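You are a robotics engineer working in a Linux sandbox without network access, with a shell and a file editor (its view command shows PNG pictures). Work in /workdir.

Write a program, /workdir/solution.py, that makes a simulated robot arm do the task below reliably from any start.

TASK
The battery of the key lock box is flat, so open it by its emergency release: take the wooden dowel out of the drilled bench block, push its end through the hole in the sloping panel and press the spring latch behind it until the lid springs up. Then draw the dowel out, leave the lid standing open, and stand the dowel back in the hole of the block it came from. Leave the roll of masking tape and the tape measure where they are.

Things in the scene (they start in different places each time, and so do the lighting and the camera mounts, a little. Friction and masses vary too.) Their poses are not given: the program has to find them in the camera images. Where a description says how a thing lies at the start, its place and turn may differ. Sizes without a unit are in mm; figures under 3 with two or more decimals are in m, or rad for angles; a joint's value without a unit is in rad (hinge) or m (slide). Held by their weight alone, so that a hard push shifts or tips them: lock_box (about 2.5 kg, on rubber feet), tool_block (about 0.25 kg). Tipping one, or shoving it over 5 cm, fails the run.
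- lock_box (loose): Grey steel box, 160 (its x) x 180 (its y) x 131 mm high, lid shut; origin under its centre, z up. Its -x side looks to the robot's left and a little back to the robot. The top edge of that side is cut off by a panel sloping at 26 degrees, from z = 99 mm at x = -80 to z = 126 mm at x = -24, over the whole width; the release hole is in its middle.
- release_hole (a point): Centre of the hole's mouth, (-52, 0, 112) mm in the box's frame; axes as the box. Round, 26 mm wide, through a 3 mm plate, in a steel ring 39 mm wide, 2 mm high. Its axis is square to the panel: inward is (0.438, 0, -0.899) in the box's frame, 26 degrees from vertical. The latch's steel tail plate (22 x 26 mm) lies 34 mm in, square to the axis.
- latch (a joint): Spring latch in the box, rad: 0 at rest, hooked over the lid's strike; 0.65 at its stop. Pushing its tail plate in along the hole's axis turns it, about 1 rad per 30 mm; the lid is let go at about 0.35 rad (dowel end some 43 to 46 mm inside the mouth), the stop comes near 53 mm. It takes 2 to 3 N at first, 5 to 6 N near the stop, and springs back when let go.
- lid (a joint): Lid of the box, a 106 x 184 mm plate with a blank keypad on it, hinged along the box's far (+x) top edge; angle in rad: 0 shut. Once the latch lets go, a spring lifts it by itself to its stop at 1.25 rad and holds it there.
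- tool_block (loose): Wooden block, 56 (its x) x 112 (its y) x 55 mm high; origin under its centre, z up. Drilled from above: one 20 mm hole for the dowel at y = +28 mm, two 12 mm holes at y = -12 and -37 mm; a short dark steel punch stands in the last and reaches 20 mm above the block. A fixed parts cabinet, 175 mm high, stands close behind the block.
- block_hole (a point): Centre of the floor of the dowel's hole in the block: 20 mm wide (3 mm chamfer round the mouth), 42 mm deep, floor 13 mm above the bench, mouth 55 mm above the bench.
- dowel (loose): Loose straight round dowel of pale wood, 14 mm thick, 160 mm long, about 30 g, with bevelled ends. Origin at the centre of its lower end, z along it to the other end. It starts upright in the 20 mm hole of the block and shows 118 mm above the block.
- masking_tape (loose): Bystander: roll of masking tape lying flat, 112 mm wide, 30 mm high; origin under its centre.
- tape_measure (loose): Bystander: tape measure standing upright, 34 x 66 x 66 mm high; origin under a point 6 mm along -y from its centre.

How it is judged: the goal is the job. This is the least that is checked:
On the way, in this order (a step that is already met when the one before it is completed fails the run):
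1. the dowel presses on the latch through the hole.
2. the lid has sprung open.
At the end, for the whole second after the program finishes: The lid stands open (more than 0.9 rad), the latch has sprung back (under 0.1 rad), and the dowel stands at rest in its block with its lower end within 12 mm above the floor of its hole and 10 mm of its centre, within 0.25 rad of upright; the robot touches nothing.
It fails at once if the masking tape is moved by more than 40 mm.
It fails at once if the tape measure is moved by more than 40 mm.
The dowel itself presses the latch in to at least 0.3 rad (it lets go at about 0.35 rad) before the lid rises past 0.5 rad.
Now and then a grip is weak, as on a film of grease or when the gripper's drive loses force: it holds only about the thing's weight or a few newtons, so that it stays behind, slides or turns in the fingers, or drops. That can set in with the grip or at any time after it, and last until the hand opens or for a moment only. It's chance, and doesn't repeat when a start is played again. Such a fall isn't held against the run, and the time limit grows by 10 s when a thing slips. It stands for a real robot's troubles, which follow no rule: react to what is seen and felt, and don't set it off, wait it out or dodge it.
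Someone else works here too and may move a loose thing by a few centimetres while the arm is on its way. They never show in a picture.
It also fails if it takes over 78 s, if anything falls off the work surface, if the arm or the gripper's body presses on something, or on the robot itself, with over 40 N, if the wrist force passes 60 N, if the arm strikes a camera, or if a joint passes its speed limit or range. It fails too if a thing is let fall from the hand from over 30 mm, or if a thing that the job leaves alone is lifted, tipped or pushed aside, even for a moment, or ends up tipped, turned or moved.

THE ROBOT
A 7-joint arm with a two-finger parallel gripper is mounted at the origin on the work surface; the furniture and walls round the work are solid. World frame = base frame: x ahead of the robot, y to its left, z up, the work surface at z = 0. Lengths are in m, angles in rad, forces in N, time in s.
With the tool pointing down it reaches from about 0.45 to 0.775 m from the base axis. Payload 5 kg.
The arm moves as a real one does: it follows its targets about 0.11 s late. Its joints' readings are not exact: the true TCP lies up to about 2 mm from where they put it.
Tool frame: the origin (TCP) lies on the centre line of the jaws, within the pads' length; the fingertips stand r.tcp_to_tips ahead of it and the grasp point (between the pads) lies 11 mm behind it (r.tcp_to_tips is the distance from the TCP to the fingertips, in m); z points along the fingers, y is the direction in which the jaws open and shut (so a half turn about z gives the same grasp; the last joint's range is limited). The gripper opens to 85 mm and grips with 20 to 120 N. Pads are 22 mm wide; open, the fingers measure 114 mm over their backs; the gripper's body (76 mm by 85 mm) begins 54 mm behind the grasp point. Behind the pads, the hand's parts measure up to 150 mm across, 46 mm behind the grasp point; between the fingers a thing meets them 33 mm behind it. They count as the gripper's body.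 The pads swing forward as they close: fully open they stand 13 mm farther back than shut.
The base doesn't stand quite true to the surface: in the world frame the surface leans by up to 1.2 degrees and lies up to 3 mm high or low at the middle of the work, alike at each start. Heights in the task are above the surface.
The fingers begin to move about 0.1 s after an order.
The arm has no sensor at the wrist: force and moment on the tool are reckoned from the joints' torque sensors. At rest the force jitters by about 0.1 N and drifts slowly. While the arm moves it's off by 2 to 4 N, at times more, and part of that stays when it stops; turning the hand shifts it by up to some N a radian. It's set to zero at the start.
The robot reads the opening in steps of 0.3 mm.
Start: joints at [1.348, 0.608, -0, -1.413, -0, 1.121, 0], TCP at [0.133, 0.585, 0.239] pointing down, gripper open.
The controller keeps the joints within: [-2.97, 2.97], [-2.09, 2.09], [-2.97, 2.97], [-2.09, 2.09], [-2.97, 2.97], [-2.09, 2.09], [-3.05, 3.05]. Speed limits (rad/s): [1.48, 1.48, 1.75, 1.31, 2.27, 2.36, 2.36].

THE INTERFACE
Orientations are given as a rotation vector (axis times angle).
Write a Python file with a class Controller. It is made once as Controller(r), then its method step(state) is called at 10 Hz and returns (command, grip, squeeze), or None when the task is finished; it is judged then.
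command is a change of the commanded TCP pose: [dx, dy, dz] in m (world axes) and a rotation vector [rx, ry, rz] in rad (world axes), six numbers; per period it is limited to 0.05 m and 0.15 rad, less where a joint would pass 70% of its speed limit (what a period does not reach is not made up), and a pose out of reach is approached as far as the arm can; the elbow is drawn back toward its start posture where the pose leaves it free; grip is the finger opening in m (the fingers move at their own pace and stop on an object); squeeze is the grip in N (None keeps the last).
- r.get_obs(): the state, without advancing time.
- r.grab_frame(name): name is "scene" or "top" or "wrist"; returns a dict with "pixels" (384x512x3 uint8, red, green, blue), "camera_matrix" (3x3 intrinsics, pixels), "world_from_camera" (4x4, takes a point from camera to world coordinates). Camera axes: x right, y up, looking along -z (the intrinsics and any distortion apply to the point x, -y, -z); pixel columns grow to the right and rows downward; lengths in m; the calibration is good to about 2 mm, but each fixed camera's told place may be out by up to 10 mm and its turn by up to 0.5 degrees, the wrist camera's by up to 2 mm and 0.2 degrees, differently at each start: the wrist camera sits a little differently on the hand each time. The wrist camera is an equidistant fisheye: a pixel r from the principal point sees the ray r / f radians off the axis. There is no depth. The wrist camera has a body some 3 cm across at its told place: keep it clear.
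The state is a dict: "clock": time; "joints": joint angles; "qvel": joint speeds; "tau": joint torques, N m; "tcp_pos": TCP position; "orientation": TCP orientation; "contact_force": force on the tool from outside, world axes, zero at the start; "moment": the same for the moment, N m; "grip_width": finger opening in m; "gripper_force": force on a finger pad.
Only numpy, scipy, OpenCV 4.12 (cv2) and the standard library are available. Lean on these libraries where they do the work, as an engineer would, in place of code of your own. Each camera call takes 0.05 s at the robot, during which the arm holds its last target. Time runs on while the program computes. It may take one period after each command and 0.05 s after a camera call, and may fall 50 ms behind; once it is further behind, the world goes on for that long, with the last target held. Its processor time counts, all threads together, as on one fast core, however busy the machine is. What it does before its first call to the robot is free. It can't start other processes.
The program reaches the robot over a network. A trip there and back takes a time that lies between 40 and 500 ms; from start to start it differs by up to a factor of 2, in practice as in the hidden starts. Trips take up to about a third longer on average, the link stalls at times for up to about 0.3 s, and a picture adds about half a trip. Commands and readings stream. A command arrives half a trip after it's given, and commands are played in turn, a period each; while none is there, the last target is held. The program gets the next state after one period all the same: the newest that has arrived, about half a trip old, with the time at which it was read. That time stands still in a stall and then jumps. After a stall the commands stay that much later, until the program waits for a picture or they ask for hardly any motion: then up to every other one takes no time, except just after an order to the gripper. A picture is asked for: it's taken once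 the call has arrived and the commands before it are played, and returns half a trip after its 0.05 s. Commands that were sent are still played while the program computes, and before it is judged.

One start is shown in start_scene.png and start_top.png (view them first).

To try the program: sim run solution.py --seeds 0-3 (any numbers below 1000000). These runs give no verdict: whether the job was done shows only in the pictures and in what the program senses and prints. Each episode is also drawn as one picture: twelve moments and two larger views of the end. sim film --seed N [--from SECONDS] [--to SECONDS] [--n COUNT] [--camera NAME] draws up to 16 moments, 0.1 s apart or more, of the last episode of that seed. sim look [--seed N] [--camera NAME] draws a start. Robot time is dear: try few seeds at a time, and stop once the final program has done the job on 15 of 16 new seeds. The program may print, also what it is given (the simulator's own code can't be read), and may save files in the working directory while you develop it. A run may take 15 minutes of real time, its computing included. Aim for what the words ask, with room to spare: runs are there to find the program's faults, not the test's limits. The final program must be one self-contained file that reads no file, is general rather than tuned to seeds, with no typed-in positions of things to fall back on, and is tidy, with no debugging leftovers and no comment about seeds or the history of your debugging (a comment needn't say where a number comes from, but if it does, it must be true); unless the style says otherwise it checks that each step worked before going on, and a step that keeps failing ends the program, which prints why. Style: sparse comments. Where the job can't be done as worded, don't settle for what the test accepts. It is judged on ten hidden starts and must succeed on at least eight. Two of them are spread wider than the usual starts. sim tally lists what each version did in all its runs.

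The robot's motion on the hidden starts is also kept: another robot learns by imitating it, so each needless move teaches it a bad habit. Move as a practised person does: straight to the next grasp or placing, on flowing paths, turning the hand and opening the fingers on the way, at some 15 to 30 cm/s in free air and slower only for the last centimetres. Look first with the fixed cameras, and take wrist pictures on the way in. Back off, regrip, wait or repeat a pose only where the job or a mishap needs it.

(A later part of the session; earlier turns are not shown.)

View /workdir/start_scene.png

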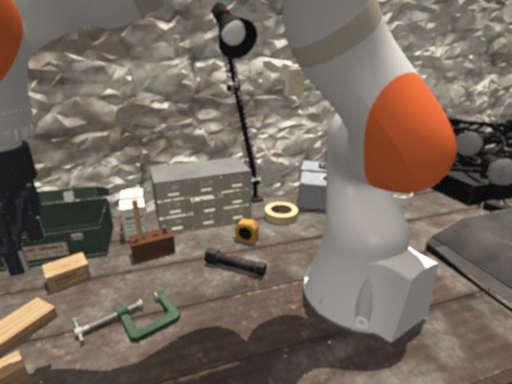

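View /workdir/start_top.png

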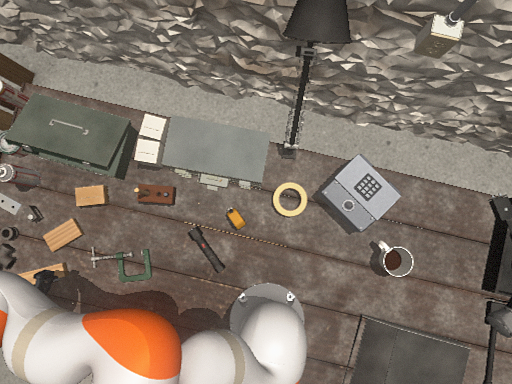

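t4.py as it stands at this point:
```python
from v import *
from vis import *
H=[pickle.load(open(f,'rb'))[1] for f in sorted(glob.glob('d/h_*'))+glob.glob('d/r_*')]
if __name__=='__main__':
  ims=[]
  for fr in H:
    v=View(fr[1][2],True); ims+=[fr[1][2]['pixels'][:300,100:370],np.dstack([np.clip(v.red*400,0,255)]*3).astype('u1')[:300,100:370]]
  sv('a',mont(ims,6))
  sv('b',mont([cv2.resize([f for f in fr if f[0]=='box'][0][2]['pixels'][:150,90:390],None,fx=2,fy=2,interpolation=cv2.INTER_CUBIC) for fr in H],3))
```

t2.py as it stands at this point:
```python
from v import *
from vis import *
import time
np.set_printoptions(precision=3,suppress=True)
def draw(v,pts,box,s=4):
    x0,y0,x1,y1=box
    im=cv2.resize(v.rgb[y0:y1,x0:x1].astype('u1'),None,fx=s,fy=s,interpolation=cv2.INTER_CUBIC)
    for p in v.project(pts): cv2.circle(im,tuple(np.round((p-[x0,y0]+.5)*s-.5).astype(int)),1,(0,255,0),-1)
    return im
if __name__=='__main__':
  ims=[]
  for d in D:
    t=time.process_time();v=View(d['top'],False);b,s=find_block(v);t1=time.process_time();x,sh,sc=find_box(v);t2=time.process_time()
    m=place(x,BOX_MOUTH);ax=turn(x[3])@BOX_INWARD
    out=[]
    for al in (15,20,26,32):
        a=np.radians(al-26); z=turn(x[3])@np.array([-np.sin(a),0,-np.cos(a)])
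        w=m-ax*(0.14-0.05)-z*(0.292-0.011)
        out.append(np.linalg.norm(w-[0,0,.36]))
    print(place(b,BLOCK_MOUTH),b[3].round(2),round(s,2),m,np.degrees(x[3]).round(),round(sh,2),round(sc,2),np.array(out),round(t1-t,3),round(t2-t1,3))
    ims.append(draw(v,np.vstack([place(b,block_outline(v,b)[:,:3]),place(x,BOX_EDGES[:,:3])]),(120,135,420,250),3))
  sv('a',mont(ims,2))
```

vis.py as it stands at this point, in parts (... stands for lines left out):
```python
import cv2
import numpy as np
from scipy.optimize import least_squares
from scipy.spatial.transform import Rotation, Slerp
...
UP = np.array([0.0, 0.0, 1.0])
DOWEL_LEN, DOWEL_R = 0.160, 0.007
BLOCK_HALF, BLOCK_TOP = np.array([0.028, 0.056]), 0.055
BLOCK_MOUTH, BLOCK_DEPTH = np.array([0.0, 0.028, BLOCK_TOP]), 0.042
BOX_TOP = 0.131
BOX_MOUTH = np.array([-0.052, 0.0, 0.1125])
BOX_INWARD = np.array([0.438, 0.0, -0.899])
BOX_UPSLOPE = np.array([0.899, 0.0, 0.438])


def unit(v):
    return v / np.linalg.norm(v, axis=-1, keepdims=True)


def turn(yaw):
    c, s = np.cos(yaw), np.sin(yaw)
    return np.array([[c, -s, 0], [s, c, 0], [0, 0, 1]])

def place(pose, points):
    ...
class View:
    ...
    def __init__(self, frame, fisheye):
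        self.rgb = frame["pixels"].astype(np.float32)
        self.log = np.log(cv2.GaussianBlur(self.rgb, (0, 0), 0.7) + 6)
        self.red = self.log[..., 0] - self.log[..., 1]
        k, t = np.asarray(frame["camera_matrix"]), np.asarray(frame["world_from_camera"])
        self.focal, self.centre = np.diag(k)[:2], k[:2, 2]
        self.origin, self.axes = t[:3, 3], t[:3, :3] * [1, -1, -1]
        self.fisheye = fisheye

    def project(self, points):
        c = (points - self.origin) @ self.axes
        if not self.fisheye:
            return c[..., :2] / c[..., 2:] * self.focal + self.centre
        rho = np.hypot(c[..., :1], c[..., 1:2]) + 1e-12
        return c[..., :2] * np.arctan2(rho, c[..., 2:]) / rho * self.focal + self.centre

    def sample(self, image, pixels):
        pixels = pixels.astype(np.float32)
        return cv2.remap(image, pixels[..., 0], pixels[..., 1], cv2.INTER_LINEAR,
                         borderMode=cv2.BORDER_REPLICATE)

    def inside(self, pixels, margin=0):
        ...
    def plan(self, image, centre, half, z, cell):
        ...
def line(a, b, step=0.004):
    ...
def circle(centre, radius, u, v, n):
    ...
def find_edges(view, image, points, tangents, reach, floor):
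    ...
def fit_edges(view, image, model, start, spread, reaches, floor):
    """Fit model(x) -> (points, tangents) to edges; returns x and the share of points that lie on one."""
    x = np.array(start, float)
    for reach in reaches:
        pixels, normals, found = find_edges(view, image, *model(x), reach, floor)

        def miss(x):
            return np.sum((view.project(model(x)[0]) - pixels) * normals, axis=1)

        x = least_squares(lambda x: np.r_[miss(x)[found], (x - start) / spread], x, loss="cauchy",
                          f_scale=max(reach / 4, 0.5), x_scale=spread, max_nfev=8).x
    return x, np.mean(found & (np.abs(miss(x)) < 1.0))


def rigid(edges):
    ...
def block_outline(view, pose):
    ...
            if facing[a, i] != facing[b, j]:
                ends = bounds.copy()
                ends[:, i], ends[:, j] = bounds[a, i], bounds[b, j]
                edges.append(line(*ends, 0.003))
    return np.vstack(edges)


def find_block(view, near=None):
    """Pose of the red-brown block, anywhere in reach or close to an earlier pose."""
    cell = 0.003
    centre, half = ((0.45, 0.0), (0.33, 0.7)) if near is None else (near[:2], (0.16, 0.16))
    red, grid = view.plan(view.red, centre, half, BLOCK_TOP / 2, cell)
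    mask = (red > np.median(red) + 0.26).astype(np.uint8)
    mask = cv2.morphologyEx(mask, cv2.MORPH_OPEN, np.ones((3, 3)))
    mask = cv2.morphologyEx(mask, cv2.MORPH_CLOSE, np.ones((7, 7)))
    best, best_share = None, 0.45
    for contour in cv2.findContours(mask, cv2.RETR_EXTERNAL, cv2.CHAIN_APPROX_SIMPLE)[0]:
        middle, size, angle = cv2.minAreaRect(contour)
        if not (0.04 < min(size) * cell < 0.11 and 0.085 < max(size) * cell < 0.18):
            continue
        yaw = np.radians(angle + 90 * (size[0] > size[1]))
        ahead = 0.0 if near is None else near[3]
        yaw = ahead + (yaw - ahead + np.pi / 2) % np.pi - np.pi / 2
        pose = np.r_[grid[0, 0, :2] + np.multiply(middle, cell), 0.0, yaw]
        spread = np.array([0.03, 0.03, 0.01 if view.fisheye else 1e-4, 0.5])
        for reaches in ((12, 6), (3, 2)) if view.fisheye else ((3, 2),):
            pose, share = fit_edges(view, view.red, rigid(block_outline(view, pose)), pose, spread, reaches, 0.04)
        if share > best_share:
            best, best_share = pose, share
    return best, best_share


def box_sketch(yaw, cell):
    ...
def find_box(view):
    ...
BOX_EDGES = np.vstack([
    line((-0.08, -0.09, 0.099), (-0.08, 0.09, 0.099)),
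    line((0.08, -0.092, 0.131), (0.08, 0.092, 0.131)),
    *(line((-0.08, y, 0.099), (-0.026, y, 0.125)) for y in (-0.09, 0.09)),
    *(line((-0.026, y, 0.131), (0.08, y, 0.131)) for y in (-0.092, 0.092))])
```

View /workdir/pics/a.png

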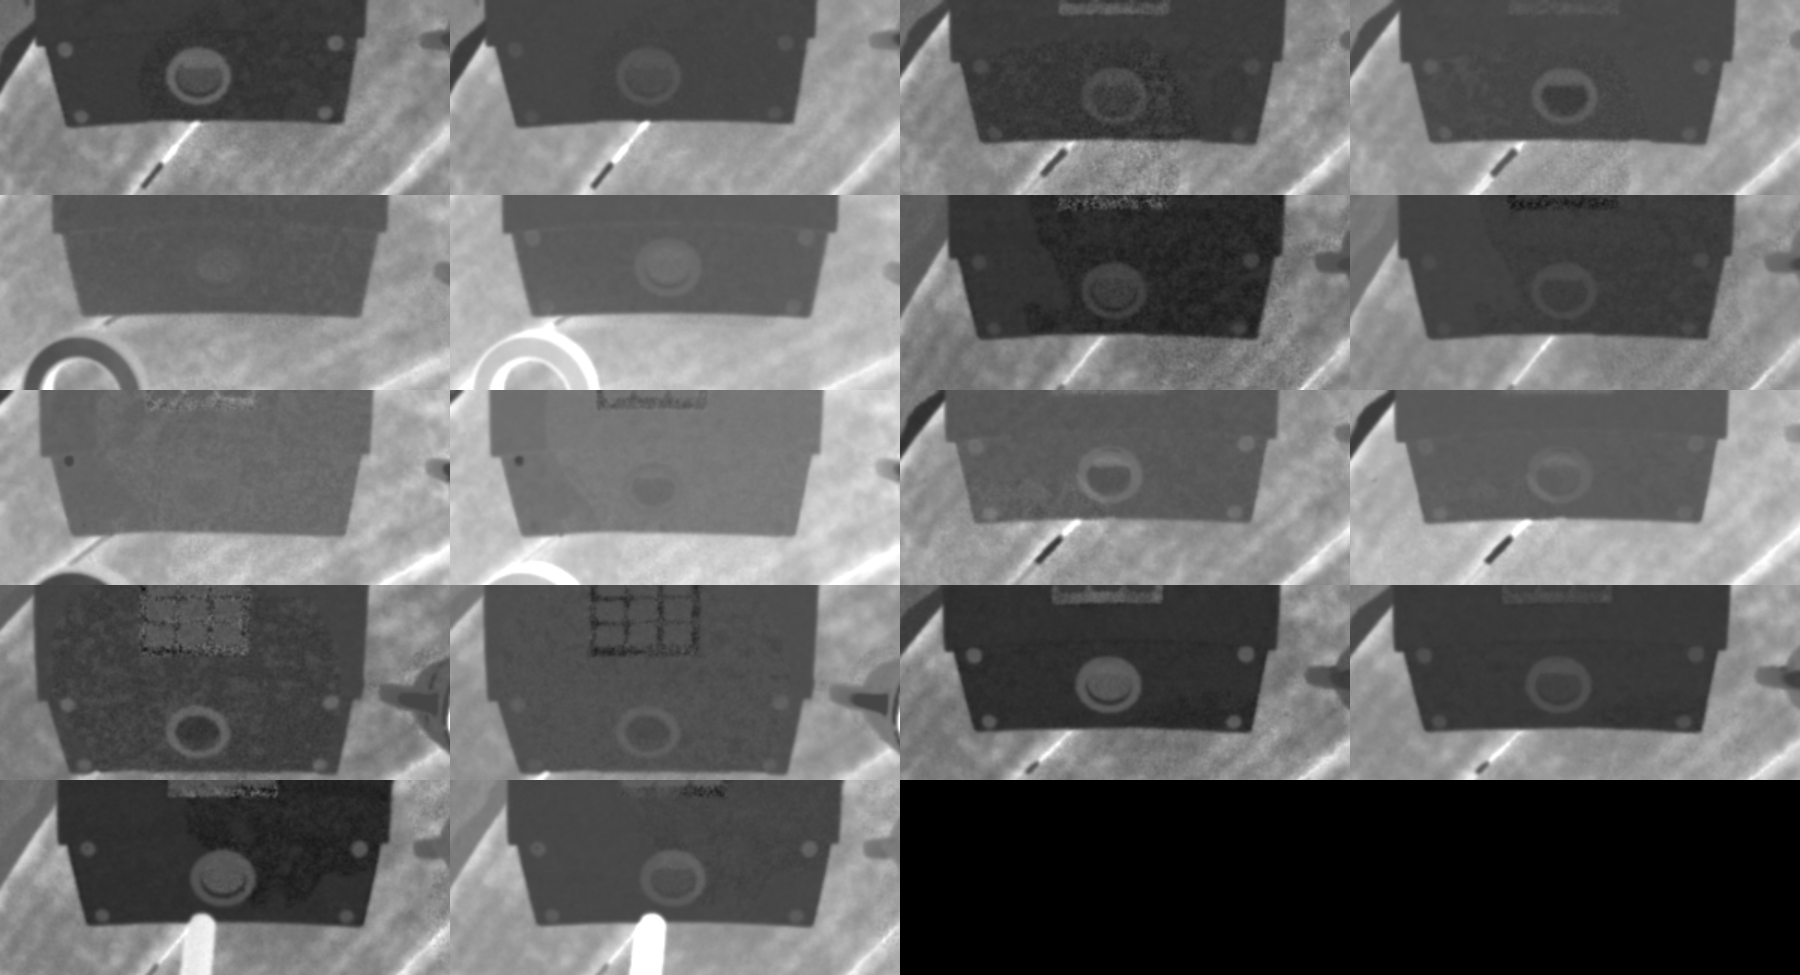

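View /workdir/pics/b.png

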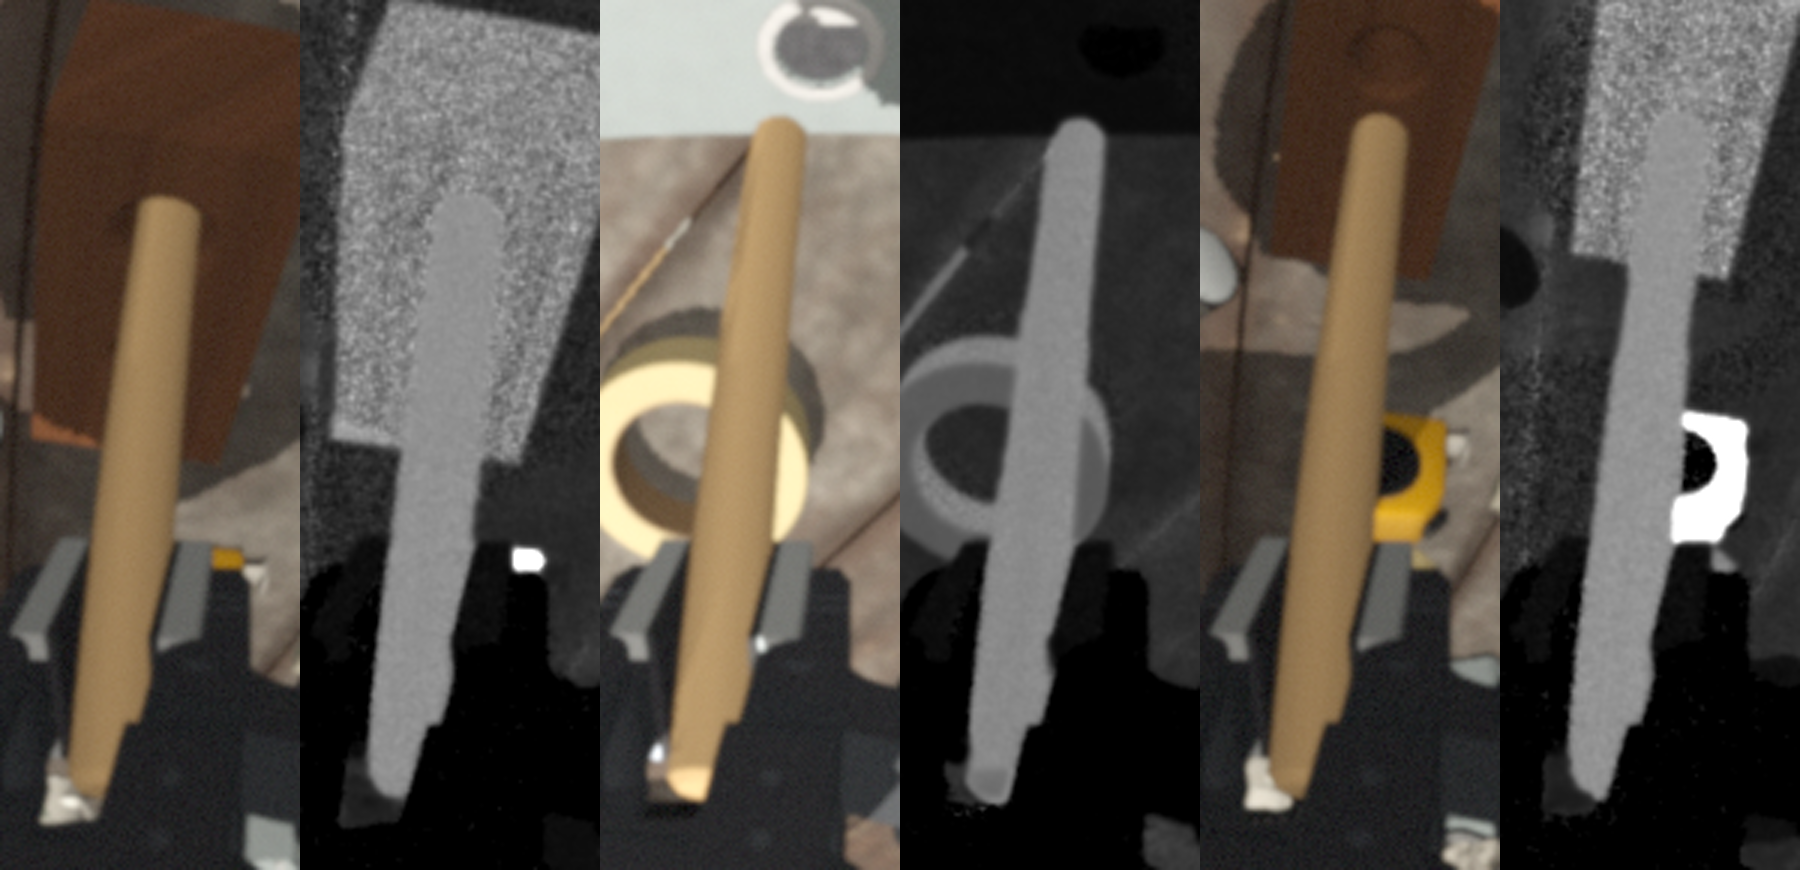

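```bash
cd /workdir; python3 - <<'E'
s=open('vis.py').read()
s=s[:s.index('def find_block(')]
s=s.replace("""        self.red = self.log[..., 0] - self.log[..., 1]
""","""        self.hue = self.log[..., :2] - self.log[..., 1:]  # log R/G and log G/B: free of shadows
        self.red = np.ascontiguousarray(self.hue[..., 0])
""")
s=s.replace("""    def sample(self""","""    def to_plane(self, points, z):
        rays = points - self.origin
        return self.origin + rays * (z - self.origin[2]) / rays[..., 2:]

    def sample(self""")
s+='''def search(view, image, z, centre, half, yaws, sketch, cell):
    """Slide sketch(pose, grid) over the plan view; returns the pose that matches best."""
    plan, grid = view.plan(image, centre, half, z, cell)
    best_score, best = -1.0, None
    for yaw in yaws:
        pose = np.r_[centre, 0.0, yaw]
        drawn, rows, cols = sketch(pose, grid)
        _, score, _, (col, row) = cv2.minMaxLoc(cv2.matchTemplate(plan, drawn, cv2.TM_CCOEFF_NORMED))
        if score > best_score:
            best_score, best = score, pose + cell * np.array([col - cols, row - rows, 0, 0])
    return best


def silhouette(view, corners, margin):
    """A sketch for search: the convex outline of the corners, with a margin of bench round it."""
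    def sketch(pose, grid):
        cell = grid[0, 1, 0] - grid[0, 0, 0]
        cells = ((view.to_plane(place(pose, corners), grid[0, 0, 2]) - grid[0, 0])[:, :2] / cell)
        low = np.floor(cells.min(axis=0) - margin / cell).astype(int)
        size = np.ceil(cells.max(axis=0) + margin / cell).astype(int) - low
        drawn = np.zeros(size[::-1], np.float32)
        cv2.fillConvexPoly(drawn, cv2.convexHull(np.round(16 * (cells - low)).astype(np.int32)), 1.0, shift=4)
        return drawn, low[1], low[0]
    return sketch


def find_block(view, near=None):
    """Pose of the red-brown block, anywhere in reach or close to an earlier pose; None if unseen."""
    corners = np.array([(x, y, z) for x in (-0.028, 0.028) for y in (-0.056, 0.056) for z in (0, BLOCK_TOP)])
    if near is None:
        centre, half, yaws = REACH_CENTRE, REACH_HALF, np.radians(np.arange(-60, 61, 12))
    else:
        centre, half, yaws = near[:2], (0.16, 0.2), near[3] + np.radians(np.arange(-24, 25, 8))
    red = np.clip(view.red - np.median(view.red), 0.1, 0.45)
    pose = search(view, red, BLOCK_TOP, centre, half, yaws, silhouette(view, corners, 0.018), 0.004)
    spread = np.array([0.03, 0.03, 0.005 if view.fisheye else 1e-4, 0.3])
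    stages = ((view.red, (8, 3), 0.02), (view.rgb, (2,), 2)) if view.fisheye else ((view.red, (3, 2), 0.05),)
    for image, reaches, floor in stages:
        pose, share = fit_edges(view, image, rigid(block_outline(view, pose)), pose, spread, reaches, floor)
    DBG['block'] = share
    return pose if share > 0.5 else None


BOX_OUTLINE = np.vstack([
    line((-0.08, -0.09, 0.099), (-0.08, 0.09, 0.099)),
    *(line((-0.08, y, 0.099), (-0.03, y, 0.123)) for y in (-0.09, 0.09)),
    *(line((-0.024, y, 0.130), (0.08, y, 0.130)) for y in (-0.092, 0.092))])
BOX_RING = circle(BOX_MOUTH - 0.002 * BOX_INWARD, 0.0195, BOX_UPSLOPE, np.array([0, 1, 0]), 36)


def box_from_above(pose, grid):
    """A sketch for search: bright top, dark keypad, dark bench."""
    cell = grid[0, 1, 0] - grid[0, 0, 0]
    n = round(0.125 / cell)
    row, col = len(grid) // 2 - n, grid.shape[1] // 2 - n
    x, y, _ = np.moveaxis((grid[row:row + 2 * n, col:col + 2 * n] - pose[:3]) @ turn(pose[3]), 2, 0)
    top = (np.abs(x) < 0.08) & (np.abs(y) < 0.09)
    keypad = (np.abs(x - 0.029) < 0.032) & (np.abs(y) < 0.03)
    return (top & ~keypad).astype(np.float32), row, col


def find_box(view):
    """Pose of the shut box in the top camera; None if unseen."""
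    dark = cv2.erode(view.log.mean(axis=2), np.ones((3, 3)))
    pose = search(view, dark, BOX_TOP, REACH_CENTRE, REACH_HALF, np.radians(np.arange(-126, 1, 7)), box_from_above, 0.005)
    edges = np.vstack([BOX_OUTLINE, line((0.08, -0.092, BOX_TOP), (0.08, 0.092, BOX_TOP))])
    pose, share = fit_edges(view, view.log, rigid(edges), pose, np.array([0.03, 0.03, 1e-4, 0.3]), (3, 2), 0.05)
    DBG['box'] = share
    return pose if share > 0.6 else None


def refine_box(view, near):
    """Pose of the shut box in a wrist picture; None if unseen."""
    corners = np.array([(x, y, z) for y in (-0.091, 0.091) for x, z in ((-0.08, 0.099), (-0.026, BOX_TOP), (0.08, BOX_TOP))])
    warmth = view.hue.sum(axis=2)
    grey = -np.minimum(warmth, np.percentile(warmth[:view.red.shape[0] // 2], 70))
    pose = search(view, grey, 0.11, near[:2], (0.22, 0.22), near[3] + np.radians(np.arange(-18, 19, 6)),
                  silhouette(view, corners, 0.015), 0.004)
    spread = np.array([0.03, 0.03, 0.005, 0.3])
    pose, share = fit_edges(view, warmth, rigid(BOX_OUTLINE), pose, spread, (14, 6, 3), 0.015)
    DBG['box0'] = share, pose
    pose, share2 = fit_edges(view, view.rgb, rigid(np.vstack([BOX_OUTLINE, BOX_RING])), pose, spread, (2,), 2)
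    DBG['box'] = share2
    return pose if share > 0.6 else None


def dowel_outline(eye, tip, top, hidden):
    """Outline of the dowel seen from eye, less a hidden length at the tip."""
    axis = unit(top - tip)
    side = unit(np.cross(axis, eye - tip))
    front = np.cross(side, axis)
    shaft = tip + np.outer(np.linspace(hidden + 0.006, DOWEL_LEN - 0.045, 14), axis)
    points, tangents = [shaft + DOWEL_R * side, shaft - DOWEL_R * side], [np.tile(axis, (28, 1))]
    a = np.linspace(-0.9, 0.9, 9)[:, None]
    for end, out in ((top, axis), (tip, -axis))[:1 if hidden else 2]:
        rim = -front if (eye - end) @ out > 0 else front
        points.append(end - 0.0007 * out + (DOWEL_R - 0.0005) * (np.cos(a) * rim + np.sin(a) * side))
        tangents.append(np.cos(a) * side - np.sin(a) * rim)
    return np.vstack(points), np.vstack(tangents)


def fit_dowel(view, wood, ends, guesses, spread, hidden=0.0):
    """Fit ends(x) -> (tip, top) to the wood-coloured bar, from the best of the guesses; None if unseen."""
    like = np.exp(-np.sum(((view.hue - wood) / (0.075, 0.13)) ** 2, axis=2)).astype(np.float32)
    tip, top = (end[:, None] for end in ends(guesses))
    axis = unit(top - tip)
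    side = unit(np.cross(axis, view.origin - tip))

    def mean(along, across):
        return view.sample(like, view.project(tip + axis * np.array(along)[:, None] + side * across)).mean(axis=1)

    shaft = np.linspace(hidden + 0.004, DOWEL_LEN - 0.004, 12)
    cover = (mean(shaft, 0.003) + mean(shaft, -0.003)) / 2
    score = cover - (mean(shaft, 0.011) + mean(shaft, -0.011)) / 4
    score += 0.2 * (mean(DOWEL_LEN - np.array([0.0, 0.005]), 0) - mean(DOWEL_LEN + np.array([0.008, 0.014]), 0))
    if not hidden:
        score += 0.2 * (mean([0.0, 0.005], 0) - mean([-0.012, -0.02], 0))
    best = np.argmax(score)
    x, share = fit_edges(view, view.rgb, lambda x: dowel_outline(view.origin, *ends(x), hidden),
                         guesses[best], spread, (4, 2), 3)
    DBG['dowel'] = cover[best], score[best], share, x
    return x if cover[best] > 0.4 and share > 0.5 else None


def lattice(*ranges):
    return np.stack(np.meshgrid(*ranges), axis=-1).reshape(-1, len(ranges))


def wood_colour(view, block):
    """Hue of the dowel, read where it stands over its hole."""
    points = place(block, BLOCK_MOUTH + np.outer(np.linspace(0.015, 0.06, 12), UP))
    return np.median(view.sample(view.hue, view.project(points)[None])[0], axis=0)


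def find_standing(view, wood, block):
    """The two ends of the dowel as it stands or leans in the block; None if it is not there."""
    pivot = place(block, BLOCK_MOUTH) - UP * BLOCK_DEPTH / 2

    def ends(x):
        axis = unit(x[..., :2] @ np.eye(2, 3) + UP)
        tip = pivot + x[..., 2:] @ np.eye(2, 3) - axis * BLOCK_DEPTH / 2
        return tip, tip + axis * DOWEL_LEN

    leans = np.linspace(-0.18, 0.18, 25)
    x = fit_dowel(view, wood, ends, lattice(leans, leans, [0], [0]), np.array([0.05, 0.05, 5e-4, 5e-4]), 0.055)
    return None if x is None else ends(x)


def find_held(view, wood, pos, axes):
    """The two ends of the dowel in the tool frame, however it has slid or turned; None if unseen."""
    def in_hand(x):
        slant, out, across, beside = np.moveaxis(x[..., None], -2, 0)
        axis = np.sin(slant) * [1, 0, 0] + np.cos(slant) * [0, 0, 1]
        tip = GRASP_POINT + out * axis + across * np.cross([0, 1, 0], axis) + beside * [0, 1, 0]
        return tip, tip - DOWEL_LEN * axis

    guesses = lattice(np.radians(np.arange(0, 100, 1.5)), np.arange(0.114, 0.172, 0.003), [0], [0])
    x = fit_dowel(view, wood, lambda x: [pos + end @ axes.T for end in in_hand(x)], guesses,
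                  np.array([0.1, 0.01, 5e-4, 1e-3]))
    return None if x is None else in_hand(x)
'''
s=s.replace("BOX_UPSLOPE = np.array([0.899, 0.0, 0.438])\n","BOX_UPSLOPE = np.array([0.899, 0.0, 0.438])\nREACH_CENTRE, REACH_HALF = (0.42, 0.0), (0.33, 0.7)\nGRASP_POINT = np.array([0.0, 0.0, -0.011])\nDBG = {}\n")
open('vis.py','w').write(s)
E
cat > t6.py <<'E'
from t4 import *
from t2 import draw
import time
np.set_printoptions(precision=4,suppress=True,linewidth=200)
A=[];B=[];C=[]
def tcp(f): 
    return f[3]['tcp_pos'],Rotation.from_rotvec(f[3]['orientation']).as_matrix()
for fr in H:
    T=time.process_time;t0=T()
    v=View(fr[0][2],False);b=find_block(v);x=find_box(v);t1=T();s0=DBG['block'],DBG['box']
    v=View(fr[1][2],True);b2=find_block(v,b);w=wood_colour(v,b2);e=find_standing(v,w,b2);t2=T()
    print('top',np.round(s0,2),'blk',b2,b2-b,round(DBG['block'],2),w,np.round(DBG['dowel'][:3],2),DBG['dowel'][3])
    A.append(draw(v,np.vstack([place(b2,block_outline(v,b2)[:,:3]),dowel_outline(v.origin,*e,.055)[0]]),(170,30,300,230),3))
    t3=T();v=View([f for f in fr if f[0]=='box'][0][2],True);x2=refine_box(v,x);t4=T()
    print('    box',x2,x2-x,x2-DBG['box0'][1],round(DBG['box0'][0],2),round(DBG['box'],2),np.round([t1-t0,t2-t1,t4-t3],3))
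    B.append(draw(v,place(x2,np.vstack([BOX_OUTLINE,BOX_RING])[:,:3]),(90,0,390,140),2))
for f in H[-1]:
    if f[1]=='wrist' and f[0] in('box','box2','back'):
        t0=T();v=View(f[2],True);p,a=tcp(f);e=find_held(v,w,p,a);print(e,DBG['dowel'],T()-t0)
        A.append(draw(v,dowel_outline(v.origin,*[p+a@q for q in e],0)[0],(130,60,312,340),3))
        A[-1]=cv2.resize(A[-1],(390,600))
sv('a',mont(A,4));sv('b',mont(B,3))
E
python3 t6.py
```

View /workdir/pics/a.png

View /workdir/pics/b.png

```text
top [0.99 0.86] blk [ 0.389   0.3539 -0.0043 -0.1662] [ 0.0052 -0.003  -0.0043  0.0012] 0.96 [0.1849 0.3139] [0.99 1.19 0.54] [ 0.0093  0.0974 -0.     -0.    ]
Traceback (most recent call last):
  File "/workdir/t6.py", line 15, in <module>
    print('    box',x2,x2-x,x2-DBG['box0'][1],round(DBG['box0'][0],2),round(DBG['box'],2),np.round([t1-t0,t2-t1,t4-t3],3))
                       ~~^~
TypeError: unsupported operand type(s) for -: 'NoneType' and 'float'
```

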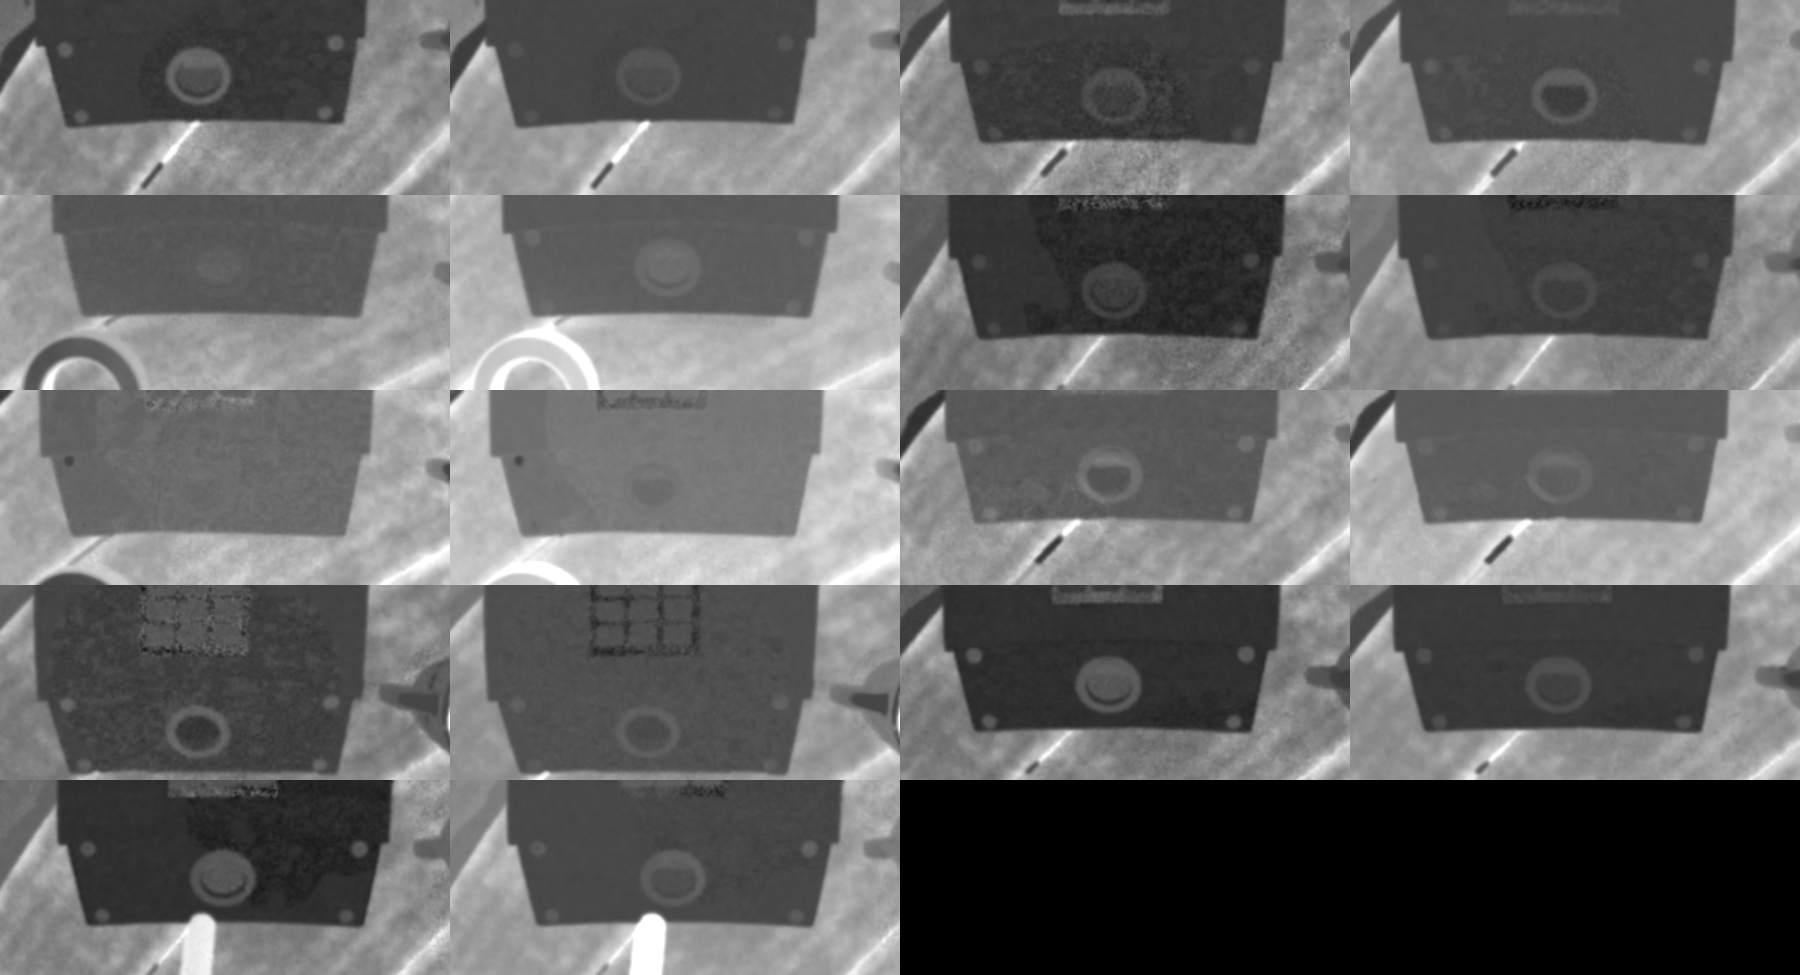

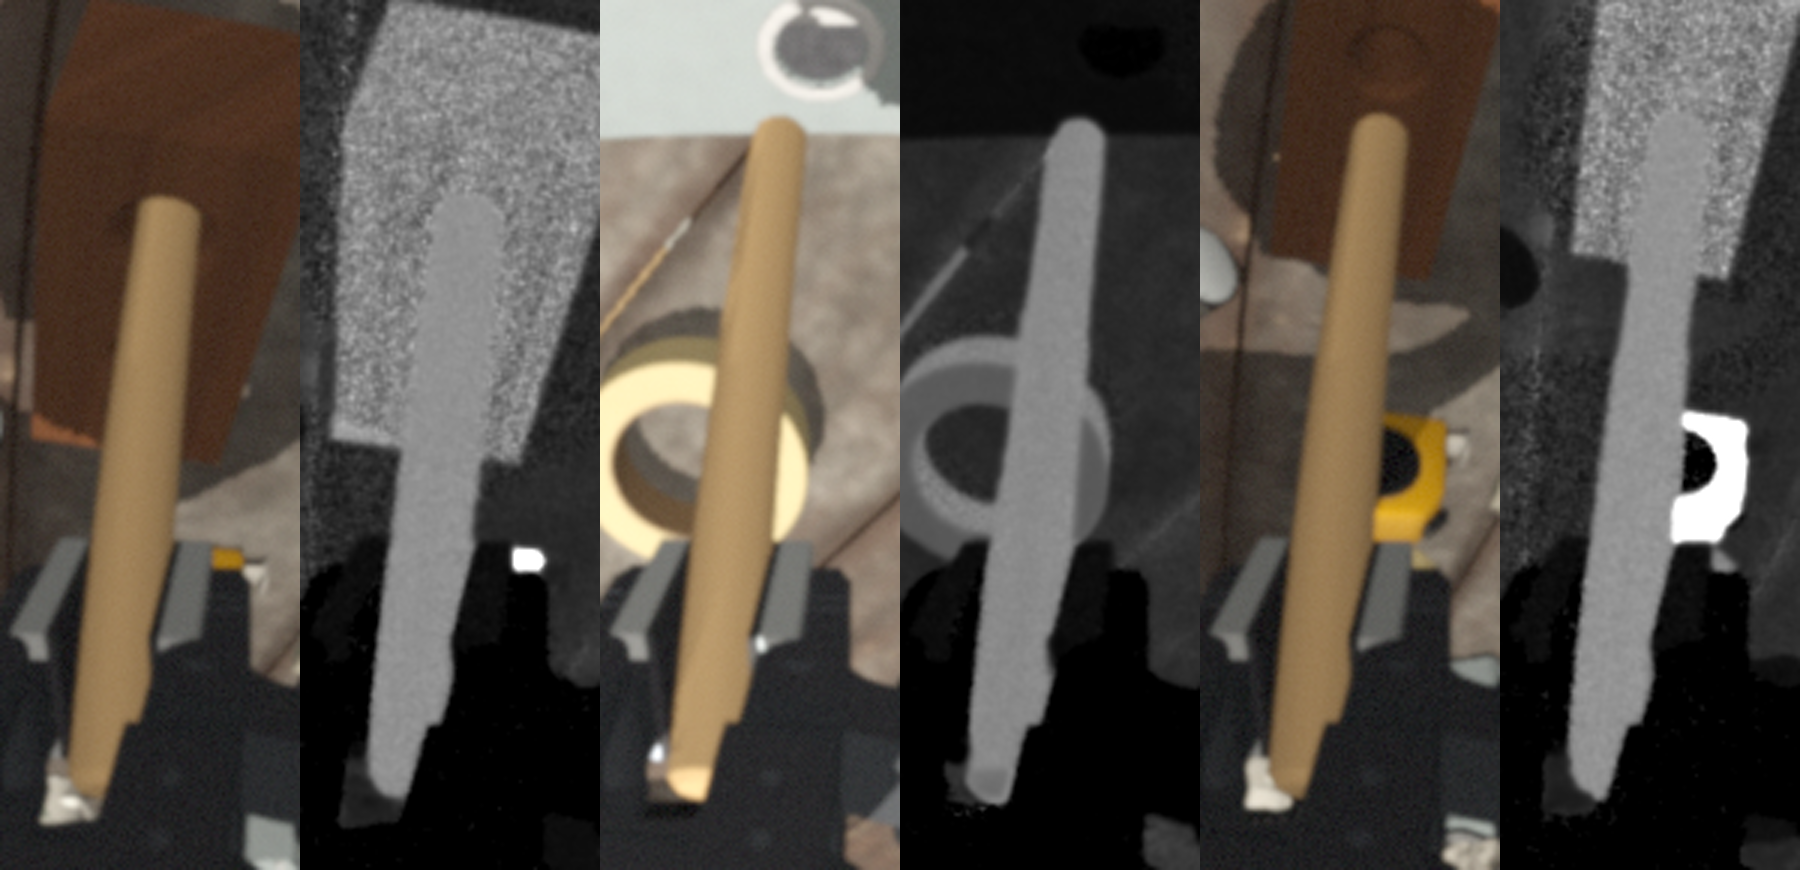

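```bash
cd /workdir; python3 - <<'E'
s=open('vis.py').read()
s=s.replace("    return x, np.mean(found & (np.abs(miss(x)) < 1.0))","    return x, np.sum(found & (np.abs(miss(x)) < 1.0)) / max(view.inside(pixels, 3).sum(), len(found) / 2)")
s=s.replace("return x if cover[best] > 0.4 and share > 0.5","return x if cover[best] > 0.4 and share > 0.3")
open('vis.py','w').write(s)
E
python3 t6.py
```

```text
top [0.99 0.86] blk [ 0.389   0.3539 -0.0043 -0.1662] [ 0.0052 -0.003  -0.0043  0.0012] 0.96 [0.1849 0.3139] [0.99 1.19 0.54] [ 0.0093  0.0974 -0.     -0.    ]
    box [ 0.3985 -0.309  -0.0023 -1.1187] [ 0.0122 -0.0063 -0.0023  0.007 ] [ 0.0002 -0.0004  0.0011  0.0001] 0.88 0.8 [0.103 0.075 0.078]
top [1.   0.92] blk [ 0.373   0.3899 -0.0017  0.1561] [-0.0023  0.0003 -0.0017  0.0113] 0.69 [0.2024 0.3397] [1.   1.18 0.81] [-0.0052  0.084   0.0001 -0.    ]
    box [ 0.3926 -0.2817 -0.0002 -1.0613] [-0.0017  0.0001 -0.0002 -0.0043] [ 0.0004 -0.0006  0.0023  0.0015] 0.79 0.84 [0.082 0.072 0.077]
top [0.95 0.91] blk [ 0.39    0.1952 -0.0014 -0.05  ] [ 0.0048 -0.0134 -0.0014  0.0028] 0.95 [0.1989 0.3692] [1.   1.17 0.84] [ 0.0074  0.0964  0.     -0.    ]
    box [ 0.3898 -0.2768 -0.0023 -0.7738] [ 0.0087 -0.0123 -0.0023 -0.0041] [ 0.0002 -0.0006  0.0005 -0.0014] 0.86 0.79 [0.089 0.072 0.076]
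top [1.   0.93] blk [ 0.3069  0.3461 -0.0016  0.1113] [-0.0075 -0.0011 -0.0016  0.0072] 0.88 [0.1858 0.2724] [1.   1.16 1.  ] [-0.0114  0.0022  0.      0.    ]
    box [ 0.3917 -0.3255  0.001  -1.1473] [-0.0018  0.0004  0.001   0.0008] [ 0.0004  0.     -0.0005  0.001 ] 0.97 0.84 [0.089 0.065 0.072]
top [0.99 0.92] blk [ 0.3702  0.2205 -0.0018 -0.0739] [-0.0017  0.0038 -0.0018 -0.0074] 0.92 [0.2313 0.3714] [0.99 1.19 0.73] [ 0.0038  0.1017  0.0001 -0.    ]
    box [ 0.3859 -0.2759 -0.0015 -0.84  ] [ 0.0028  0.0048 -0.0015 -0.0054] [ 0.0001 -0.0005  0.0017  0.0019] 0.77 0.74 [0.086 0.07  0.075]
top [0.86 0.93] blk [ 0.3104  0.3411 -0.0046 -0.2337] [-0.0024  0.     -0.0046 -0.0044] 0.9 [0.186  0.3438] [1.   1.19 0.86] [ 0.0058  0.1051 -0.     -0.    ]
    box [ 0.3956 -0.29   -0.0016 -1.0417] [ 0.0045 -0.0041 -0.0016  0.0008] [ 0.0001 -0.0007  0.0025 -0.0004] 0.83 0.78 [0.088 0.075 0.075]
top [0.95 0.92] blk [ 0.3692  0.3164 -0.0017 -0.1768] [-0.0004  0.0088 -0.0017 -0.01  ] 0.9 [0.169 0.308] [1.   1.18 0.86] [ 0.0084  0.1011 -0.     -0.    ]
    box [ 0.3692 -0.3077  0.0009 -0.9206] [-0.0113  0.0301  0.0009 -0.0038] [ 0.0001  0.0002 -0.0015  0.0023] 0.67 0.87 [0.086 0.07  0.076]
top [0.91 0.99] blk [ 0.3046  0.3565 -0.0016 -0.0866] [ 0.001   0.0054 -0.0016 -0.0103] 0.88 [0.1779 0.3101] [0.99 1.16 0.59] [-0.0008  0.1098  0.     -0.    ]
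    box [ 0.3901 -0.3213  0.0011 -1.0026] [-0.0001  0.0039  0.0011 -0.0049] [ 0.0002 -0.0006  0.0021 -0.001 ] 0.81 0.8 [0.087 0.073 0.074]
top [0.99 0.92] blk [ 0.3829  0.3219 -0.0023 -0.2269] [-0.0086 -0.0052 -0.0023 -0.0027] 0.93 [0.2035 0.3634] [1.   1.19 1.  ] [-0.0141 -0.0124 -0.     -0.    ]
    box [ 0.3833 -0.3233 -0.0008 -1.1188] [-0.0066 -0.0006 -0.0008  0.0002] [-0.     -0.0006  0.0006 -0.0008] 0.85 0.77 [0.087 0.065 0.075]
(array([ 0.077 , -0.0021,  0.1117]), array([-0.0081, -0.0021, -0.0238])) (np.float32(0.9180978), np.float32(1.2632641), np.float64(0.7391304347826086), array([ 0.5612,  0.1448, -0.0001, -0.0021])) 0.05021362099999971
(array([ 0.0803, -0.0003,  0.1051]), array([-0.0108, -0.0003, -0.0265])) (np.float32(0.9131057), np.float32(1.2644504), np.float64(0.8043478260869565), array([ 0.6051,  0.1412, -0.    , -0.0003])) 0.05462408499999993
(array([ 0.0788, -0.0003,  0.1026]), array([-0.0124, -0.0003, -0.0289])) (np.float32(0.9911282), np.float32(1.3854997), np.float64(0.8695652173913043), array([ 0.6069,  0.1382, -0.    , -0.0003])) 0.05261991900000007
```

View /workdir/pics/a.png

View /workdir/pics/b.png

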